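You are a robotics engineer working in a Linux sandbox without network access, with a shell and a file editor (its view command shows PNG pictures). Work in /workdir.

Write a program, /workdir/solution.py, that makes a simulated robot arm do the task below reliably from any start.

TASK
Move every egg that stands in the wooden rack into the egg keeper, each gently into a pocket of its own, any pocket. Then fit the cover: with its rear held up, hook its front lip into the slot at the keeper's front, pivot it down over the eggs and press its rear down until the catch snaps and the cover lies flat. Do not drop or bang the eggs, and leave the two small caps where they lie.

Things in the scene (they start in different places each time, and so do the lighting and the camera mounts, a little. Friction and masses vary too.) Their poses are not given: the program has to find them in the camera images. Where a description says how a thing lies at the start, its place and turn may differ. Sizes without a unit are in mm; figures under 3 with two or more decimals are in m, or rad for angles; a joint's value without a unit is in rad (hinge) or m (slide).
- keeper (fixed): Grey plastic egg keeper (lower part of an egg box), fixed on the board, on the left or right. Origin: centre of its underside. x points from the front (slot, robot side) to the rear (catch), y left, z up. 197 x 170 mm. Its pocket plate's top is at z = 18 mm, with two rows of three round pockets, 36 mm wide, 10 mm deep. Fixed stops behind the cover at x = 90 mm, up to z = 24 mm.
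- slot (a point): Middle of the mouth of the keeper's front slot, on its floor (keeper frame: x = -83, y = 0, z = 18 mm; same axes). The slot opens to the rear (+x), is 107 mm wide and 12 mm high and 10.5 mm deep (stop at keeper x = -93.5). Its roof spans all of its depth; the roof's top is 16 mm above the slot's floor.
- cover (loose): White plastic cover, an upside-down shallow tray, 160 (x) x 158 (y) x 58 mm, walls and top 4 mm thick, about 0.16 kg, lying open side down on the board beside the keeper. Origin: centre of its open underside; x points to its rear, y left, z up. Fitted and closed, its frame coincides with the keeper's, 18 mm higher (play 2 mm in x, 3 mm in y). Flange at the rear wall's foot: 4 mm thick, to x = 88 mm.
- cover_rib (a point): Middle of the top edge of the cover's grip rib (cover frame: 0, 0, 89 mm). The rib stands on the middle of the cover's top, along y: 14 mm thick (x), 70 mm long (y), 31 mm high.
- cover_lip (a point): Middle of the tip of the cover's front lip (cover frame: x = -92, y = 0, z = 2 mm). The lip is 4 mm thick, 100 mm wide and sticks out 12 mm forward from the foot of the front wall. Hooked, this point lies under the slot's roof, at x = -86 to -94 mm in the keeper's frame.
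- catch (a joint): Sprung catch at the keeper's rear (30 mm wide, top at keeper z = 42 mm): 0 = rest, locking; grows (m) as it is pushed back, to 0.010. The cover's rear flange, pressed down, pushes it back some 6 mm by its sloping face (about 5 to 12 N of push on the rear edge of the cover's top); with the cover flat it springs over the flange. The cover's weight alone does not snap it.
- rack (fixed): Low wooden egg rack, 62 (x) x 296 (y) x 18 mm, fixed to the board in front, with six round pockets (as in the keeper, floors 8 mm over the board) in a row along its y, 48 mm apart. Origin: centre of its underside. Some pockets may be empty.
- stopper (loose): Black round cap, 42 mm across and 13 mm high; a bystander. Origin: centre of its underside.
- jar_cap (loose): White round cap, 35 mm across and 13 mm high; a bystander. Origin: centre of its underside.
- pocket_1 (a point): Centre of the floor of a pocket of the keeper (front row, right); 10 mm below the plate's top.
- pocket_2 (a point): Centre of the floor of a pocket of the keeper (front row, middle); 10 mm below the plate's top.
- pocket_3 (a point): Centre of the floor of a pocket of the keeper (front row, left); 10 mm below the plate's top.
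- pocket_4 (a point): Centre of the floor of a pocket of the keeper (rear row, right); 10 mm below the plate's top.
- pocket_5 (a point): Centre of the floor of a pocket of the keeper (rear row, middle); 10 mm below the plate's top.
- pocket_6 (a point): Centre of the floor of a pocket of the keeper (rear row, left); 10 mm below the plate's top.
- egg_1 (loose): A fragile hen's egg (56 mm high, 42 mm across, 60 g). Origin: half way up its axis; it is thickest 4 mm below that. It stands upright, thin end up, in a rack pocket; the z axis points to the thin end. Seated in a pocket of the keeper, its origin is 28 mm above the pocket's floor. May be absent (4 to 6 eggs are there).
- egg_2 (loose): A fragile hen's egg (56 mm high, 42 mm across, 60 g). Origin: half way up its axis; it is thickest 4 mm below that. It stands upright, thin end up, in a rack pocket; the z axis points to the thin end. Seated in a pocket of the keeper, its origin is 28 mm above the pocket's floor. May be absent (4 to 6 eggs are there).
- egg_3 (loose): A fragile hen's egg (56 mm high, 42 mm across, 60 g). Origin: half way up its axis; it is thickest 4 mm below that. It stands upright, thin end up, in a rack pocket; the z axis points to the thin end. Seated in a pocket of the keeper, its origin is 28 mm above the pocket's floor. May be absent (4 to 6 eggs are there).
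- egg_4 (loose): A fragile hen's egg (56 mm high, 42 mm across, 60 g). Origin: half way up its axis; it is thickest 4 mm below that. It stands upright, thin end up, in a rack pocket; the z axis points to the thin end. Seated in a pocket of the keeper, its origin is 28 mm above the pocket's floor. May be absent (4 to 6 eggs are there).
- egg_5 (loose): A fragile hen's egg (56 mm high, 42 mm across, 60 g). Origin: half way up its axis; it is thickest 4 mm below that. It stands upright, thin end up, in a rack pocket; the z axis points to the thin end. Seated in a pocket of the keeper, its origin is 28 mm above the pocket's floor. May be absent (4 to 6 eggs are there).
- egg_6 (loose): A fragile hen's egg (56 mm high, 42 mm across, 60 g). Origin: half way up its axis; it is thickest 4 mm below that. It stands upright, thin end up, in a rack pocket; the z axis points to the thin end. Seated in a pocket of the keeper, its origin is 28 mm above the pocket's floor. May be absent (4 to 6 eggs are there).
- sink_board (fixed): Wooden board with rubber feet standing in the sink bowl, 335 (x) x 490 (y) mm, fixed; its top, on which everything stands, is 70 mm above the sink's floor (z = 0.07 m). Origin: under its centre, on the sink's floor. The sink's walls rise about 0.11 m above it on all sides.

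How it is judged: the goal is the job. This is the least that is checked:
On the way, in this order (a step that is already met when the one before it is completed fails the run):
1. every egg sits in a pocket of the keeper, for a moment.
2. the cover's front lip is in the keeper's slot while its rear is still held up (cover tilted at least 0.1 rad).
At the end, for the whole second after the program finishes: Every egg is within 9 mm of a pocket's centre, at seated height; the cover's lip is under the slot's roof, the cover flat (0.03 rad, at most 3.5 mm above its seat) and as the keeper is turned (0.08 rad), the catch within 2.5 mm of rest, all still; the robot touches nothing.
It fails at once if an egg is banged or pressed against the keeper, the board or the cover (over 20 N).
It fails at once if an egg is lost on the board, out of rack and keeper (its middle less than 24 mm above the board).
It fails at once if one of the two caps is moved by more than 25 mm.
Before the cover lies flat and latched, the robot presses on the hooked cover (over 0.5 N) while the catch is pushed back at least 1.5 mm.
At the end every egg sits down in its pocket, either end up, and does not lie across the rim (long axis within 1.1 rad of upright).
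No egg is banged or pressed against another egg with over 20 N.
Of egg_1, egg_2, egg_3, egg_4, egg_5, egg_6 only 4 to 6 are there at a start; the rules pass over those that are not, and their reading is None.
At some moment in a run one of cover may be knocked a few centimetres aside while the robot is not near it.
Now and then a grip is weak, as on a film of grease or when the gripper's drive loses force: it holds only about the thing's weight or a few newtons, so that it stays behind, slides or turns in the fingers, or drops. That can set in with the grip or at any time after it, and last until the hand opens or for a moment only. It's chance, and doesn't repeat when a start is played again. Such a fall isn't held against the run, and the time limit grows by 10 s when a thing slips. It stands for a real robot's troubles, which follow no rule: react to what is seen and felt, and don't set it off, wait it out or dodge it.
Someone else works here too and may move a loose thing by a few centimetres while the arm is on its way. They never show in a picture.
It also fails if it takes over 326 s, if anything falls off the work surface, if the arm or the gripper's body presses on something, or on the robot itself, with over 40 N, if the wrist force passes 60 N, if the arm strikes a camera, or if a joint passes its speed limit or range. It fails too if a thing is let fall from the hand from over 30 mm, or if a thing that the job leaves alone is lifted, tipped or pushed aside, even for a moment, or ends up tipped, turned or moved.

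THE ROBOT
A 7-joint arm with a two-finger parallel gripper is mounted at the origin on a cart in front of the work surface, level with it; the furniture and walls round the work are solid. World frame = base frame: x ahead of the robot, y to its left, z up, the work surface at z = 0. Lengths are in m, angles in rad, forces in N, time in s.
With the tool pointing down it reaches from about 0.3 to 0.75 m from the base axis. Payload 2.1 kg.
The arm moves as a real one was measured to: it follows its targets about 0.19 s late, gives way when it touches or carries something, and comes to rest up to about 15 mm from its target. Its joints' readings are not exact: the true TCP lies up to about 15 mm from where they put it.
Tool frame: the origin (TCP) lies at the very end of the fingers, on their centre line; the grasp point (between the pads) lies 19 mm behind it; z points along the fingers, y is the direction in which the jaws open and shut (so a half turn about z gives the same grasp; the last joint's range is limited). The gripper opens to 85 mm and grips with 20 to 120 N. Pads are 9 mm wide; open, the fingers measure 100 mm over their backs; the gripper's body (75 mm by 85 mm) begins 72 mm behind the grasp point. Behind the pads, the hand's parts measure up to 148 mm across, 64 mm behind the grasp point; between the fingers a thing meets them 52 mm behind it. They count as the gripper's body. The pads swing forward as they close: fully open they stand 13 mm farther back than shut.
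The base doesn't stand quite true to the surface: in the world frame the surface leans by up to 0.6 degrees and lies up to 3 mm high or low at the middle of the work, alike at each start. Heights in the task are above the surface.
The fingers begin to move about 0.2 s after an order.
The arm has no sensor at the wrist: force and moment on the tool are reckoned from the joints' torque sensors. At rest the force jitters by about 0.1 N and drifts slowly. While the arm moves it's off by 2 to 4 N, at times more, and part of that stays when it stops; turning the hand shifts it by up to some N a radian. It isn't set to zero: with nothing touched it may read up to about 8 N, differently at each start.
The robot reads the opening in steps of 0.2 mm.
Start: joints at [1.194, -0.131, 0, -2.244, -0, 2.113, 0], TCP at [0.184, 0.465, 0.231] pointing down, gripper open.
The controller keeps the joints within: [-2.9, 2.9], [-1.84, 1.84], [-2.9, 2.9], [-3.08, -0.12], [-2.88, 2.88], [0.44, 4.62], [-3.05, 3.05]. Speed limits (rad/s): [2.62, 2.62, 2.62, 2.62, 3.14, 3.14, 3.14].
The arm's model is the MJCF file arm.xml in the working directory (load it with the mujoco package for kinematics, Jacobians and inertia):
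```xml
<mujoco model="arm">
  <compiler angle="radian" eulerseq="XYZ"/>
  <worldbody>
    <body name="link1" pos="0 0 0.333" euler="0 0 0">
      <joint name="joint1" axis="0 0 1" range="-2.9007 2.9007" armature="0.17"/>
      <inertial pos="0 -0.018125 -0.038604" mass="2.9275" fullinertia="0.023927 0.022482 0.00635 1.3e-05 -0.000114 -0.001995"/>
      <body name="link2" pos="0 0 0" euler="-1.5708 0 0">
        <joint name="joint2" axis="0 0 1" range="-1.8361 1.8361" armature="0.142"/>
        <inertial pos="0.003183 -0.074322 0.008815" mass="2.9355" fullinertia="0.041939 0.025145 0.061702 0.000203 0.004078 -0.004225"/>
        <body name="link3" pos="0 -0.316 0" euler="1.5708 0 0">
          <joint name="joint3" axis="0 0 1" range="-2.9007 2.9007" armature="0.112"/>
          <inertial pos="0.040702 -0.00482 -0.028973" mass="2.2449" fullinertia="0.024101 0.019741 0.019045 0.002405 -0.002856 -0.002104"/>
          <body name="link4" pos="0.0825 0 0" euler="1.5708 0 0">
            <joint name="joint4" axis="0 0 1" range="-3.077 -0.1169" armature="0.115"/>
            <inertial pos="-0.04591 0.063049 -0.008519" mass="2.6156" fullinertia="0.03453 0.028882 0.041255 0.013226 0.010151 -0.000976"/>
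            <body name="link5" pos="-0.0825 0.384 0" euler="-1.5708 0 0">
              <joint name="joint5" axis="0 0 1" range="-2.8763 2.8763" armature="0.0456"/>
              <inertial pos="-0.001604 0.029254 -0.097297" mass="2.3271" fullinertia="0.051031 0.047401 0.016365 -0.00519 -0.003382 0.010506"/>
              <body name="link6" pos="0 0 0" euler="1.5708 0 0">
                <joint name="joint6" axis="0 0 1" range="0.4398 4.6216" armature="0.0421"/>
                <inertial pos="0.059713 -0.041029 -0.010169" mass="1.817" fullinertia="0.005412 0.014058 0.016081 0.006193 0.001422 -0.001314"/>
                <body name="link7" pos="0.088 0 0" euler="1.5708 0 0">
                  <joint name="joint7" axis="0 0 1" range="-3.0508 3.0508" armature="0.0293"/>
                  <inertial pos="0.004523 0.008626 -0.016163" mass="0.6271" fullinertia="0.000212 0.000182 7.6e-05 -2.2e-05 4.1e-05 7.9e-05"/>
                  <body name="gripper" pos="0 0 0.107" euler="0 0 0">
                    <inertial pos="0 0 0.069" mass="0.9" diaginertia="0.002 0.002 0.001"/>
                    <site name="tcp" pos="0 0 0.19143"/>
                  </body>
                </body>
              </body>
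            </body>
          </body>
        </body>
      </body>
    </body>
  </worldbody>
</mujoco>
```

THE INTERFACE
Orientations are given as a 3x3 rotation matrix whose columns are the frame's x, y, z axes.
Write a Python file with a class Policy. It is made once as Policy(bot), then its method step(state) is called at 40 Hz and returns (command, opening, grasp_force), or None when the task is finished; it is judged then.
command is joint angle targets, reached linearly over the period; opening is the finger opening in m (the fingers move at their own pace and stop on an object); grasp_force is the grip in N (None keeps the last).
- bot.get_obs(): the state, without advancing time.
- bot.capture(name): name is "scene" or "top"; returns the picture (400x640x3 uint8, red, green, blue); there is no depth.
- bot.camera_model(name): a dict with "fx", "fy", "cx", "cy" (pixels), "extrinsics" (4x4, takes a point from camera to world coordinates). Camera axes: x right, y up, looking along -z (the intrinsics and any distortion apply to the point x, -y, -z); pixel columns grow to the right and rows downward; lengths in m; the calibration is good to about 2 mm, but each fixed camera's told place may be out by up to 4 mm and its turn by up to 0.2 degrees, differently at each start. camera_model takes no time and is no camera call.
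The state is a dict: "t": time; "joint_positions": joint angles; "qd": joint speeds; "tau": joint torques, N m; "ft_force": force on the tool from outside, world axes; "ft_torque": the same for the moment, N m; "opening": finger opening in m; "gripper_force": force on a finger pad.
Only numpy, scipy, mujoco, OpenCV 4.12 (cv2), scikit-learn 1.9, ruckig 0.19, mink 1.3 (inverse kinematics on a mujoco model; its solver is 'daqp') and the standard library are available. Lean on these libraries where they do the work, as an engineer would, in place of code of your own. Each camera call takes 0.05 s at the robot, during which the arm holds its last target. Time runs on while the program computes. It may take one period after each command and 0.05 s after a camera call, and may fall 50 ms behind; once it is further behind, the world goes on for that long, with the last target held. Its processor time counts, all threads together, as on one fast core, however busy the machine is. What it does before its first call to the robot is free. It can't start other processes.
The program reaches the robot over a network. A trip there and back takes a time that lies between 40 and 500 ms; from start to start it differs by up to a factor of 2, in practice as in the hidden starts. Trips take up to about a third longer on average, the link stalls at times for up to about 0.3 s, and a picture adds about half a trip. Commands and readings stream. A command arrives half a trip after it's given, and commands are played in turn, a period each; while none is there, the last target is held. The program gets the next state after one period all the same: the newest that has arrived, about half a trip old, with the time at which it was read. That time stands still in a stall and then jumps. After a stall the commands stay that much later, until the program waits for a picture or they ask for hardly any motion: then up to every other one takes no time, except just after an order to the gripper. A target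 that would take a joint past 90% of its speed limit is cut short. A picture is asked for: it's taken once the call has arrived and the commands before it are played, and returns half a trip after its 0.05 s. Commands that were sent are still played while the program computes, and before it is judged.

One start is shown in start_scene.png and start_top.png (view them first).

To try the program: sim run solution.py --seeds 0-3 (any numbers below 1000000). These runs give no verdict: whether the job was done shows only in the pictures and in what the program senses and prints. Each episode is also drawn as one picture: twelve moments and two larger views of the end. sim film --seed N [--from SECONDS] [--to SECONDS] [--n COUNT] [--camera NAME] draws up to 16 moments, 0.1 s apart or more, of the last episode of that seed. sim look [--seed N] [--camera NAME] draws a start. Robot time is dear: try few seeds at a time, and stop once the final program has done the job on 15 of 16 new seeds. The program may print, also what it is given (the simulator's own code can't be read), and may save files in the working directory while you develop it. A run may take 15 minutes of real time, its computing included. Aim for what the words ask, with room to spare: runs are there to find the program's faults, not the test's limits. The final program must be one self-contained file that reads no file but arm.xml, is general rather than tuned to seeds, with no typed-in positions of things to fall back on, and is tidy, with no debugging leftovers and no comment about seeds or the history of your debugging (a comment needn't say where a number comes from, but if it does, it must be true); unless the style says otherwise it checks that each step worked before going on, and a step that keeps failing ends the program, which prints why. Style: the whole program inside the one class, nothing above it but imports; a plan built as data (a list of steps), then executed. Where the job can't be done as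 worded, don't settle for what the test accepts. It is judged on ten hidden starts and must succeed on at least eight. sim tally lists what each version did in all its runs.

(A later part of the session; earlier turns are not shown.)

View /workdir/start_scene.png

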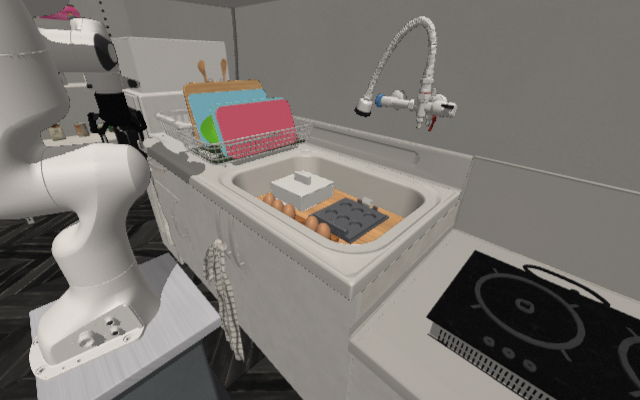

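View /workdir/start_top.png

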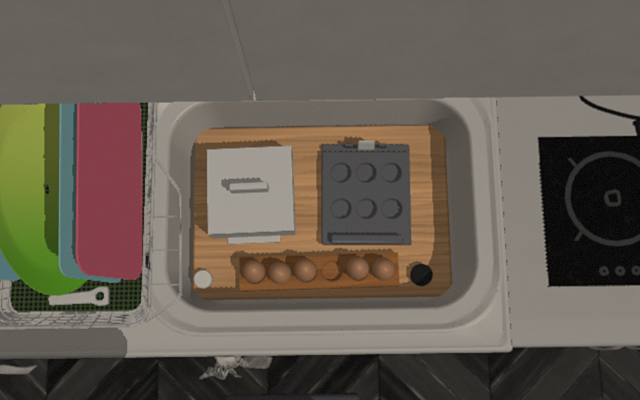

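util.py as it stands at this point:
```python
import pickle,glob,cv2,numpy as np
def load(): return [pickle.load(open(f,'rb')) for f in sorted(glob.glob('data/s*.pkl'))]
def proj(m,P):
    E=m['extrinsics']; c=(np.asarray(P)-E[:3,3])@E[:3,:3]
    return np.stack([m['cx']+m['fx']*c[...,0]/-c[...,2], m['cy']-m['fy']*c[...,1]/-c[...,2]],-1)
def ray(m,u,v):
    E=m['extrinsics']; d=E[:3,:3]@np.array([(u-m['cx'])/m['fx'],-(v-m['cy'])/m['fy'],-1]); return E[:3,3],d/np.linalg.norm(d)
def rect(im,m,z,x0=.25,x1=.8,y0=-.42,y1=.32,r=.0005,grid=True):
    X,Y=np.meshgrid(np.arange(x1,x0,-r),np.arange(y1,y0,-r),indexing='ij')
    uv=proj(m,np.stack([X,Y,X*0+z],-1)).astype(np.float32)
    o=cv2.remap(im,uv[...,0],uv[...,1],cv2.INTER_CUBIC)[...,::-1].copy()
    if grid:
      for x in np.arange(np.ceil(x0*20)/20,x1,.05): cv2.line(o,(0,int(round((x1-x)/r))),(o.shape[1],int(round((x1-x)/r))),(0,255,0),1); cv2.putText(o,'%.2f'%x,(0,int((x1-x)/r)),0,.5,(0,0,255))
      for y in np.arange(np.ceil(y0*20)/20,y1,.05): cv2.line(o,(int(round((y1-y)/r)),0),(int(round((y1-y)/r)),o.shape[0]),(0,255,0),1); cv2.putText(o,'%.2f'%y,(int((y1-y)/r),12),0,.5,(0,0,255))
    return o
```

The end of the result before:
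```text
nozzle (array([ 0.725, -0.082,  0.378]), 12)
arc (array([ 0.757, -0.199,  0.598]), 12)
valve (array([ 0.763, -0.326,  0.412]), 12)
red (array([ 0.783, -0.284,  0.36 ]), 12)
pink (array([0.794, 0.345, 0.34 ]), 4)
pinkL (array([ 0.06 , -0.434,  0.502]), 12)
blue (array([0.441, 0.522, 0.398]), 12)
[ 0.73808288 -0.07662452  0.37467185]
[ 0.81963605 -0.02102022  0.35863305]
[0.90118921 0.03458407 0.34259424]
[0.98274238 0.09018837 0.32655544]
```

```bash
cd /workdir; cat > f.py <<'E'
from util import *
D=load()
A=[];B=[];C=[]
for d in D:
    r=rect(d['top'],d['top_m'],.1,.36,.75,-.36,.18,.001,False).astype(np.float32)+2
    b,g,rr=[r[...,i] for i in range(3)]
    A.append(np.clip(128+500*np.log(rr*b/g/g),0,255)); B.append(np.clip(40+200*np.log(rr/b),0,255));C.append(np.clip(128+300*np.log(b/g)+80,0,255))
for n,L in zip('abc',(A,B,C)): cv2.imwrite(f'pics/{n}.png',np.vstack([np.hstack(L[i:i+3]) for i in range(0,12,3)]).astype(np.uint8))
E
python f.py
```

View /workdir/pics/a.png

View /workdir/pics/b.png

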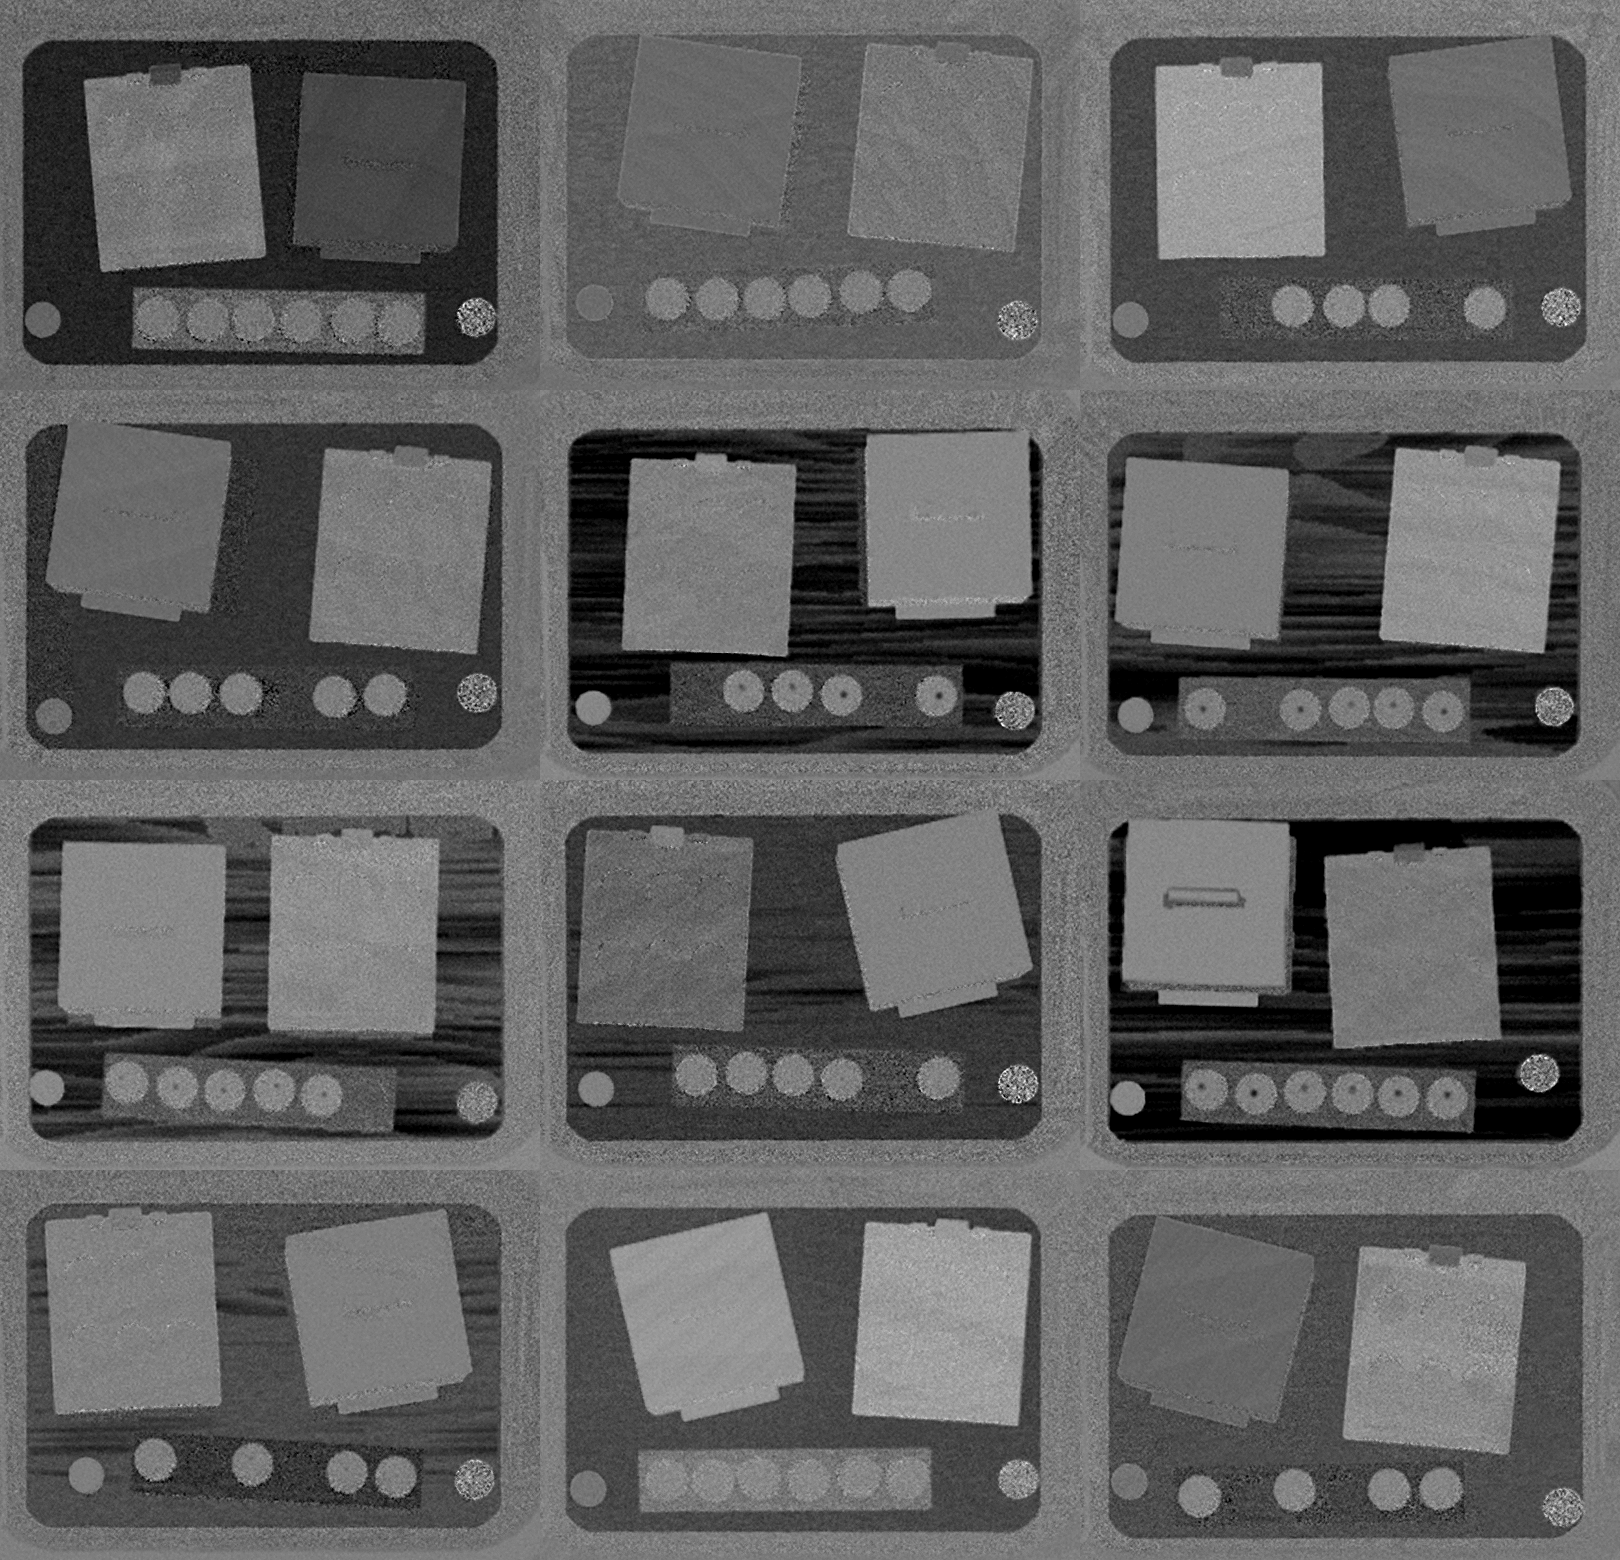

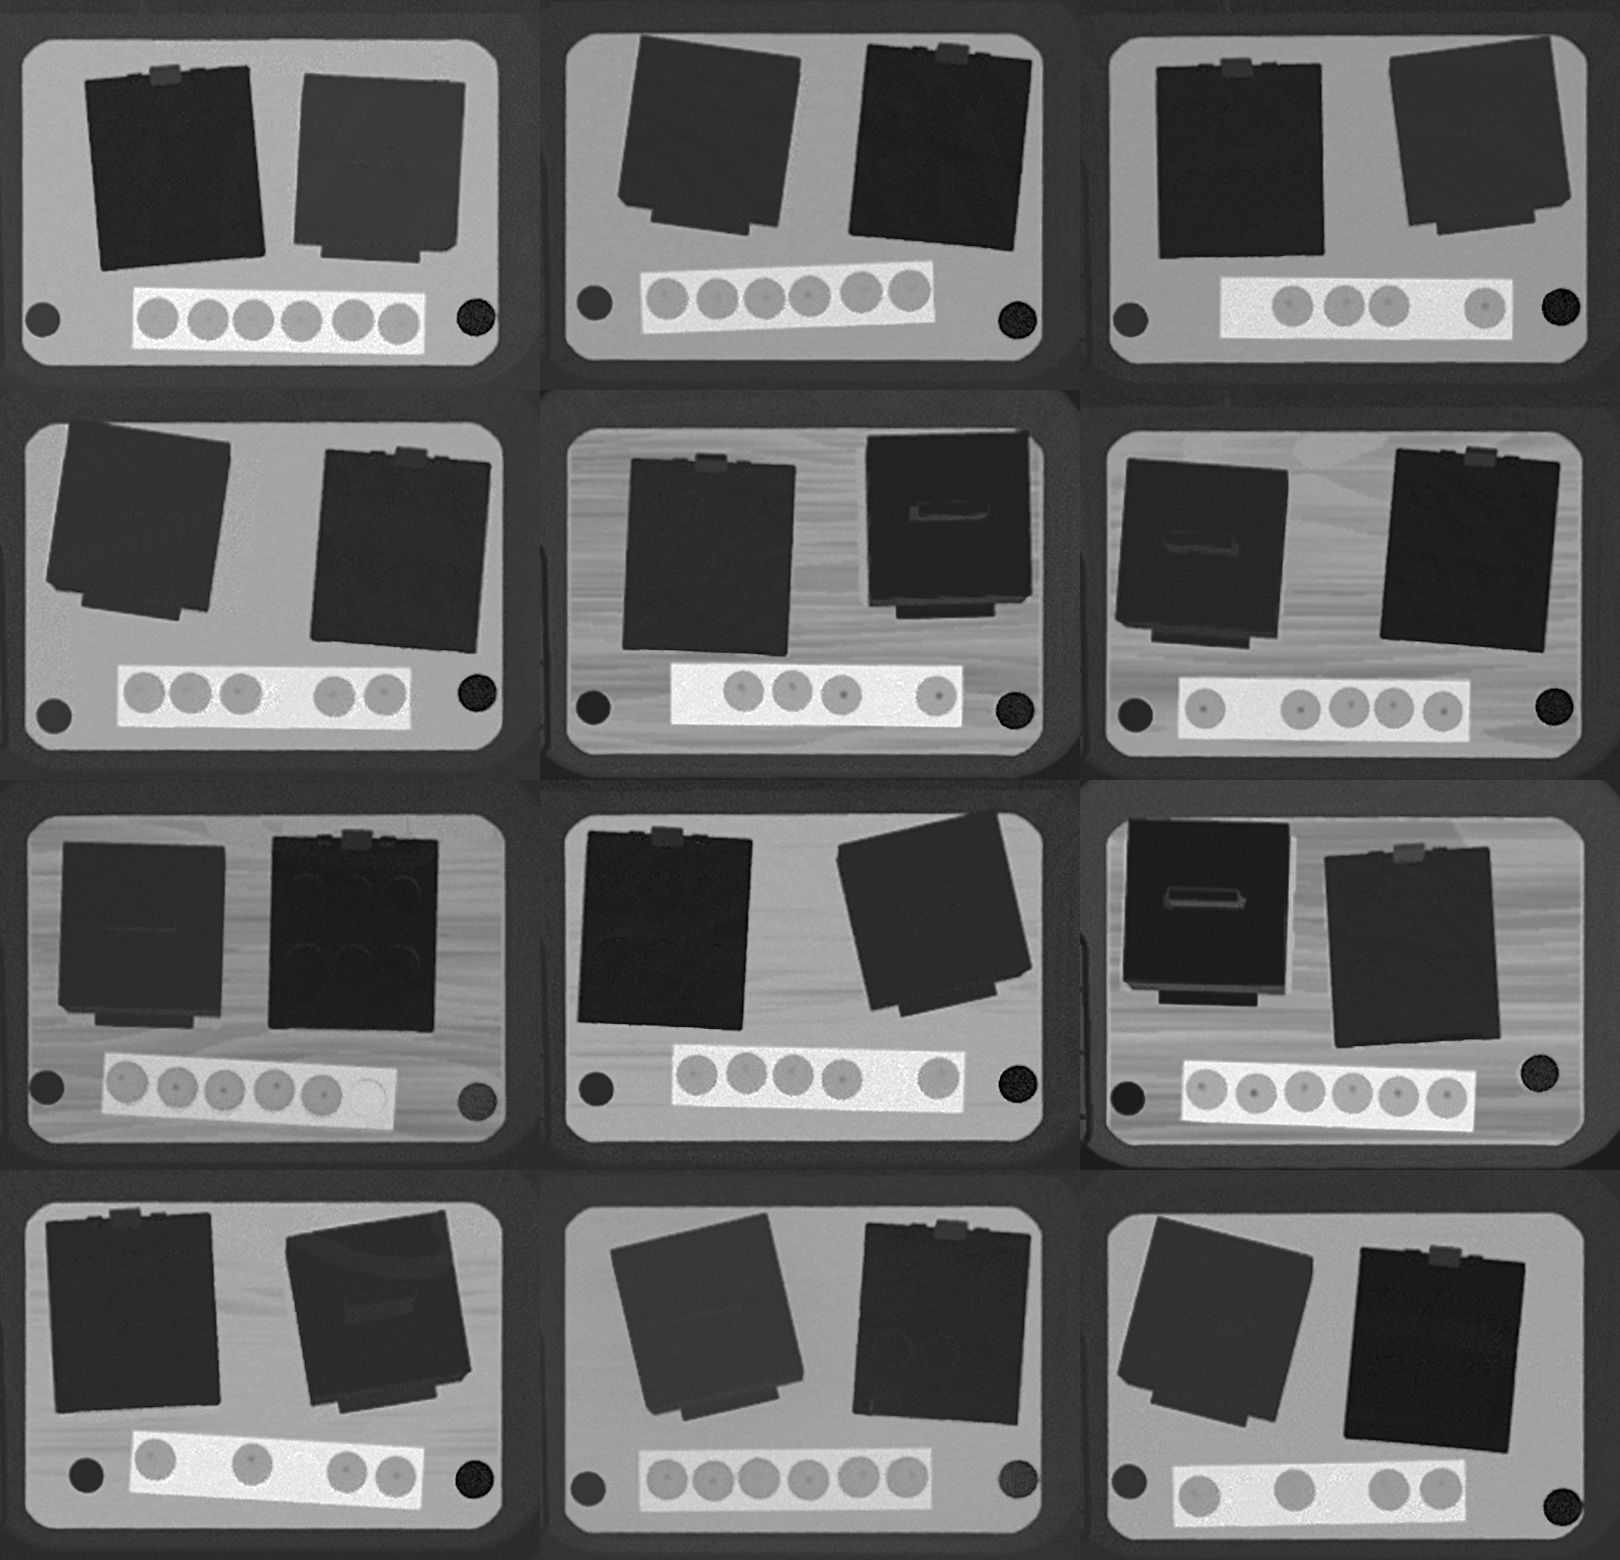

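```bash
cd /workdir; cat > g.py <<'E'
from util import *
from scipy.optimize import least_squares
import itertools
D=load()
def edges(im,ratio):
    f=im.astype(np.float32); c=f[...,0]-ratio*f[...,2]
    lev=cv2.dilate(cv2.blur(c,(2,2)) if 0 else c,np.ones((5,5))); n=c-.5*lev; ok=lev>12
    P=[]
    for du,dv in((1,0),(0,1)):
        a=n[:n.shape[0]-dv,:n.shape[1]-du];b=n[dv:,du:]
        v,u=np.nonzero((a*b<0)&ok[dv:,du:]); s=a[v,u]/(a[v,u]-b[v,u]); P.append(np.c_[u+s*du,v+s*dv])
    return np.vstack(P)
def tf(p,X):
    c,s=np.cos(p[2]),np.sin(p[2]); return X@np.array([[c,s,0],[-s,c,0],[0,0,1]])+[p[0],p[1],.07]
def dist(m,p,boxes,P):
    o=[]
    for b in boxes:
        uv=proj(m,tf(p,np.array(list(itertools.product(*b)))))
        h=uv[cv2.convexHull(uv.astype(np.float32),returnPoints=False)[:,0]]
        e=np.roll(h,-1,0)-h; n=np.c_[e[:,1],-e[:,0]]/np.linalg.norm(e,axis=1)[:,None]
        o.append((P@n.T-(n*h).sum(1)).max(1))
    return np.min(o,0)
acc=[];acc2=[]
for d in D:
    m=d['top_m'];im=d['top']
    r=rect(im,m,.088,.36,.75,-.36,.18,.001,False).astype(np.float32)+2
    w=np.log(r[...,2]/r[...,0]); hull=np.zeros(w.shape,np.uint8); cv2.fillPoly(hull,[cv2.convexHull(cv2.findNonZero(cv2.erode((w>.35).astype(np.uint8),np.ones((5,5)))))],1)
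    n,lab,st,ce=cv2.connectedComponentsWithStats(((w<.3)&(hull>0)).astype(np.uint8))
    ids=np.argsort(-st[1:,4])[:2]+1; ids=sorted(ids,key=lambda i:r[lab==i].mean())
    for k,i in enumerate(ids):
        (u,v),_,a=cv2.minAreaRect(cv2.findNonZero((lab==i).astype(np.uint8))); a=-np.radians((a+45)%90-45)
        P=edges(im,np.exp(np.median(w[lab==i])))
        if k==0: B=lambda p:[((-.0975,p[3]),(-p[4],p[4]),(0,.018))]; p=[.75-v/1000,.18-u/1000,a,.095,.085]
        else: B=lambda p:[((-.08,p[3]),(-p[4],p[4]),(0,.058)),((-.092,-.08),(-.05,.05),(0,.004))]; p=[.75-v/1000,.18-u/1000,a,.08,.079]
        for g in (5,2,1.2):
            Q=P[abs(dist(m,p,B(p),P))<g]; s=least_squares(lambda p:dist(m,p,B(p),Q),p,loss='cauchy',f_scale=.4,x_scale=[1e-3,1e-3,.01,1e-3,1e-3]);p=s.x
        print(k,p.round(4),len(Q),s.fun.std().round(2))
        X,Y=np.meshgrid(np.arange(.11,-.11,-.00025),np.arange(.11,-.11,-.00025),indexing='ij')
        uv=proj(m,tf(p,np.stack([X,Y,X*0+(.018,.089)[k]],-1))).astype(np.float32)
        (acc,acc2)[k].append(cv2.remap(im,uv[...,0],uv[...,1],cv2.INTER_CUBIC).astype(float))
o=np.hstack([np.mean(acc,0)*1.7,np.mean(acc2,0)])[...,::-1].clip(0,255).astype(np.uint8).copy()
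for x in(-35,35):
    for y in(-48,0,48): cv2.circle(o,(440-4*y,440-4*x),72,(0,0,255),1)
for x in (90,-83,-97.5): cv2.line(o,(0,int(440-4*x)),(300,int(440-4*x)),(0,255,0))
cv2.rectangle(o,(880+440-140,440-28),(880+440+140,440+28),(0,0,255))
cv2.imwrite('pics/a.png',o)
E
python g.py
```

View /workdir/pics/a.png

```text
0 [0.5863 0.0063 0.088  0.0957 0.0839] 428 0.27
1 [ 0.5855 -0.1971 -0.0544  0.0798  0.0789] 396 0.21
0 [ 0.6079 -0.222  -0.0988  0.0953  0.084 ] 415 0.3
1 [ 0.617   0.0095 -0.1421  0.0798  0.0794] 420 0.19
0 [0.5937 0.0211 0.0178 0.0955 0.084 ] 379 0.25
1 [ 0.6169 -0.2173  0.1299  0.08    0.0787] 417 0.21
0 [ 0.5936 -0.2219 -0.0828  0.0955  0.0842] 394 0.3
1 [ 0.6224  0.0398 -0.1477  0.0798  0.0793] 388 0.24
0 [ 0.5885  0.0119 -0.0457  0.0945  0.0838] 386 0.26
1 [ 0.6194 -0.2263  0.0226  0.0789  0.0785] 371 0.18
0 [ 0.5947 -0.2113 -0.0868  0.095   0.0836] 409 0.25
1 [ 0.5903  0.0562 -0.075   0.079   0.0788] 394 0.15
0 [ 0.6012 -0.1736 -0.023   0.0954  0.0843] 395 0.27
1 [ 0.5993  0.0365 -0.0295  0.0796  0.0791] 387 0.13
0 [ 0.6042  0.0565 -0.0517  0.0956  0.0837] 404 0.25
1 [ 0.618  -0.2111  0.2267  0.0799  0.0793] 421 0.18
0 [ 0.5878 -0.1527  0.0573  0.0955  0.084 ] 415 0.28
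1 [ 0.6227  0.052  -0.0322  0.078   0.0787] 428 0.35
0 [0.613  0.0486 0.0543 0.0948 0.0838] 393 0.27
1 [ 0.6095 -0.1958  0.1643  0.0806  0.0787] 416 0.21
0 [ 0.6015 -0.2229 -0.0709  0.095   0.0839] 391 0.29
1 [0.6041 0.0124 0.2319 0.0796 0.0797] 428 0.18
0 [ 0.5751 -0.1752 -0.0943  0.0949  0.084 ] 425 0.32
1 [ 0.5987  0.0428 -0.2524  0.0797  0.0789] 446 0.15
```

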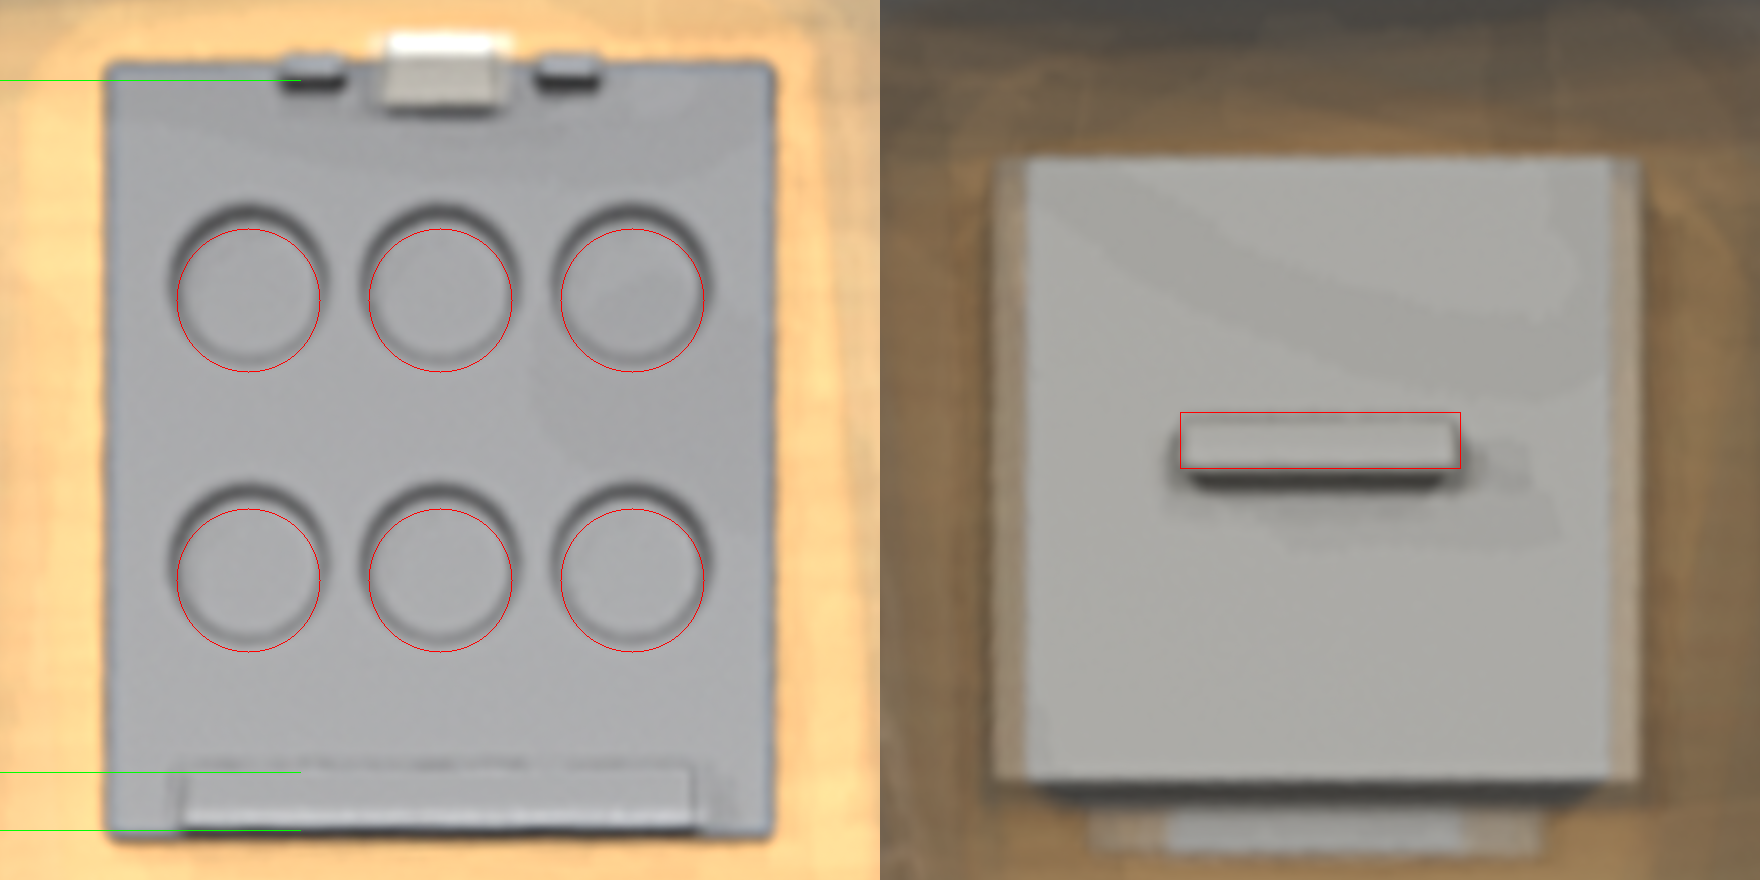

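```bash
cd /workdir; cat > exp1.py <<'E'
import numpy as np, cv2, pickle, time, mujoco, mink
from scipy.spatial.transform import Rotation as Rot
class Policy:
    def __init__(s,bot):
        s.m=mujoco.MjModel.from_xml_path('arm.xml'); s.cfg=mink.Configuration(s.m); s.d=mujoco.MjData(s.m)
        s.task=mink.FrameTask('tcp','site',1.,.5); s.post=mink.PostureTask(s.m,[0,0,.02,0,0,0,0]); s.post.set_target(np.zeros(7))
        s.bot=bot; s.st=bot.get_obs(); s.q=s.st['joint_positions'].copy(); s.cfg.update(s.q); s.p,s.R=s.fk(s.q); s.op=.085; s.log=[]; s.pics=[]; s.g=s.run(); s.tag=''
    def fk(s,q):
        s.d.qpos[:]=q; mujoco.mj_kinematics(s.m,s.d); return s.d.site_xpos[0].copy(),s.d.site_xmat[0].reshape(3,3).copy()
    def ik(s):
        s.task.set_target(mink.SE3.from_rotation_and_translation(mink.SO3.from_matrix(s.R),s.p))
        for i in range(2): s.cfg.integrate_inplace(mink.solve_ik(s.cfg,[s.task,s.post],1.,'daqp',1e-6),1.)
        s.q=s.cfg.q
    def move(s,p,T,R=None,lin=False,stop=None):
        p0,R0=s.p.copy(),s.R.copy(); rv=Rot.from_matrix((s.R if R is None else R)@R0.T).as_rotvec(); n=int(T*40)
        for i in range(1,n+1):
            u=i/n
            if not lin: u=u**3*(10-15*u+6*u*u)
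            s.p=p0+u*(np.array(p)-p0); s.R=Rot.from_rotvec(rv*u).as_matrix()@R0; s.ik(); yield
            if stop and stop(): return
    def wait(s,T):
        for i in range(int(T*40)): yield
    def snap(s): s.pics.append({n:s.bot.capture(n) for n in('top','scene')}|{n+'_m':s.bot.camera_model(n) for n in('top','scene')}|{'st':s.bot.get_obs()})
    def run(s):
        R=np.array([[0,1,0],[1,0,0],[0,0,-1.]])
        print(s.R)
        yield from s.move([.2,.33,.36],1.5)
        yield from s.move([.31,0,.3],2.5,R); yield from s.wait(1); s.snap()
        s.op=0
        c=np.array([.592,.021,.2])
        yield from s.move(c,2.5); yield from s.wait(2); s.snap()
        for a in np.eye(3):
            for sg in(1,-1):
                yield from s.move(s.p+sg*a*.03,1.5,lin=True); yield from s.wait(1)
        yield from s.move(c-[0,0,.08],1.5); yield from s.wait(1.5); s.snap()
        f0=s.st['ft_force'].copy()
        yield from s.move(c-[0,0,.15],7,lin=True,stop=lambda:s.st['ft_force'][2]-f0[2]>12); yield from s.wait(1.5); s.snap()
        yield from s.move(s.p+[0,0,.04],4,lin=True); yield from s.wait(1)
        s.op=.06
        yield from s.move([.5,-.06,.22],1.5); yield from s.wait(1);s.snap()
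        yield from s.move([.44,-.2,.22],1.5); yield from s.wait(1);s.snap()
        pickle.dump((s.log,s.pics),open('data/e1.pkl','wb'))
    def step(s,st):
        s.st=st
        try: next(s.g)
        except StopIteration: return None
        s.log.append(dict(st,qc=s.q.copy(),pc=s.p.copy(),p=s.fk(st['joint_positions'])[0]))
        return s.q,s.op,20
E
time sim run exp1.py --seeds 2; python -c "import matplotlib; print(matplotlib.__version__)"
```

```text
seed 2: ran (46.01 s, 0.12 s of it while the program computed)
  peaks (forces smoothed over 0.04 s; joint_speed as a share of its limit): {'wrist_N': 21.82, 'joint_speed': 0.36}; upsets: ['cover was moved 19 mm at 7.5 s', 'cover knocked at 42.6 s']
  printed:
    [[ 3.68380824e-01  9.29674894e-01  4.00227491e-04]
     [ 9.29674149e-01 -3.68381036e-01  1.17826996e-03]
     [ 1.24284422e-03 -6.19709057e-05 -9.99999226e-01]]
seed 2 drawn, picture: /workdir/pics/film_13_2.png
1 run

real	3m4.952s
user	0m0.032s
sys	0m0.020s
Traceback (most recent call last):
  File "<string>", line 1, in <module>
    import matplotlib; print(matplotlib.__version__)
    ^^^^^^^^^^^^^^^^^
ModuleNotFoundError: No module named 'matplotlib'
```

```bash
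cd /workdir; cat >> util.py <<'E'
def plot(t,panels,fn,W=1600,H=190):
    im=np.full((H*len(panels),W,3),255,np.uint8);cols=[(0,0,255),(0,150,0),(255,0,0),(0,0,0),(200,0,200),(0,160,220),(150,150,0)]
    X=lambda t_:(60+(t_-t[0])/(t[-1]-t[0])*(W-70))
    for k,(n,Y) in enumerate(panels):
        Y=np.asarray(Y,float).reshape(len(t),-1);lo,hi=np.nanmin(Y),np.nanmax(Y)+1e-9;f=lambda y:k*H+H-15-(y-lo)/(hi-lo)*(H-30)
        for y in np.linspace(lo,hi,5): cv2.line(im,(60,int(f(y))),(W,int(f(y))),(220,)*3);cv2.putText(im,'%.4g'%y,(0,int(f(y))),0,.4,(0,0,0))
        stp=max(1,round((t[-1]-t[0])/25))
        for x in np.arange(np.ceil(t[0]),t[-1],stp): cv2.line(im,(int(X(x)),k*H+15),(int(X(x)),k*H+H-15),(220,)*3);cv2.putText(im,'%d'%x,(int(X(x)),k*H+H-3),0,.35,(0,0,0))
        for j in range(Y.shape[1]): cv2.polylines(im,[np.c_[X(t),f(Y[:,j])].astype(np.int32)],False,cols[j%7])
        cv2.putText(im,n,(70,k*H+12),0,.5,(0,0,0))
    cv2.imwrite(fn,im)
E
cat > a1.py <<'E'
from util import *
L,P=pickle.load(open('data/e1.pkl','rb'))
G={k:np.array([l[k] for l in L]) for k in L[0]}
plot(G['t'],[('pc',G['pc']),('err mm',np.clip(1000*(G['p']-G['pc']),-25,25)),('qerr',np.clip(1000*(G['joint_positions']-G['qc']),-25,25)),('f',G['ft_force']),('tq',G['ft_torque']),('op',G['opening'])],'pics/a.png',H=240)
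cv2.imwrite('pics/b.png',np.vstack([np.hstack([cv2.resize(p['top'][80:380,130:530,::-1],None,fx=1,fy=1) for p in P[i:i+3]]) for i in (0,3)]+[np.hstack([cv2.resize(p['scene'][100:250,240:440,::-1],None,fx=2,fy=2,interpolation=cv2.INTER_CUBIC) for p in P[i:i+3]]) for i in (0,3)]))
i=np.argmax(G['ft_force'][:,2]); print(G['p'][i],G['pc'][i],G['joint_positions'][i])
E
python a1.py
```

View /workdir/pics/a.png

View /workdir/pics/b.png

View /workdir/pics/film_13_2.png

```text
[0.5895918  0.02254771 0.1332995 ] [0.592      0.021      0.12000361] [ 4.16578790e-02  2.55268210e-01 -3.27082769e-03 -2.01771577e+00
  1.92076715e-05  2.25947607e+00 -1.51955124e+00]
```

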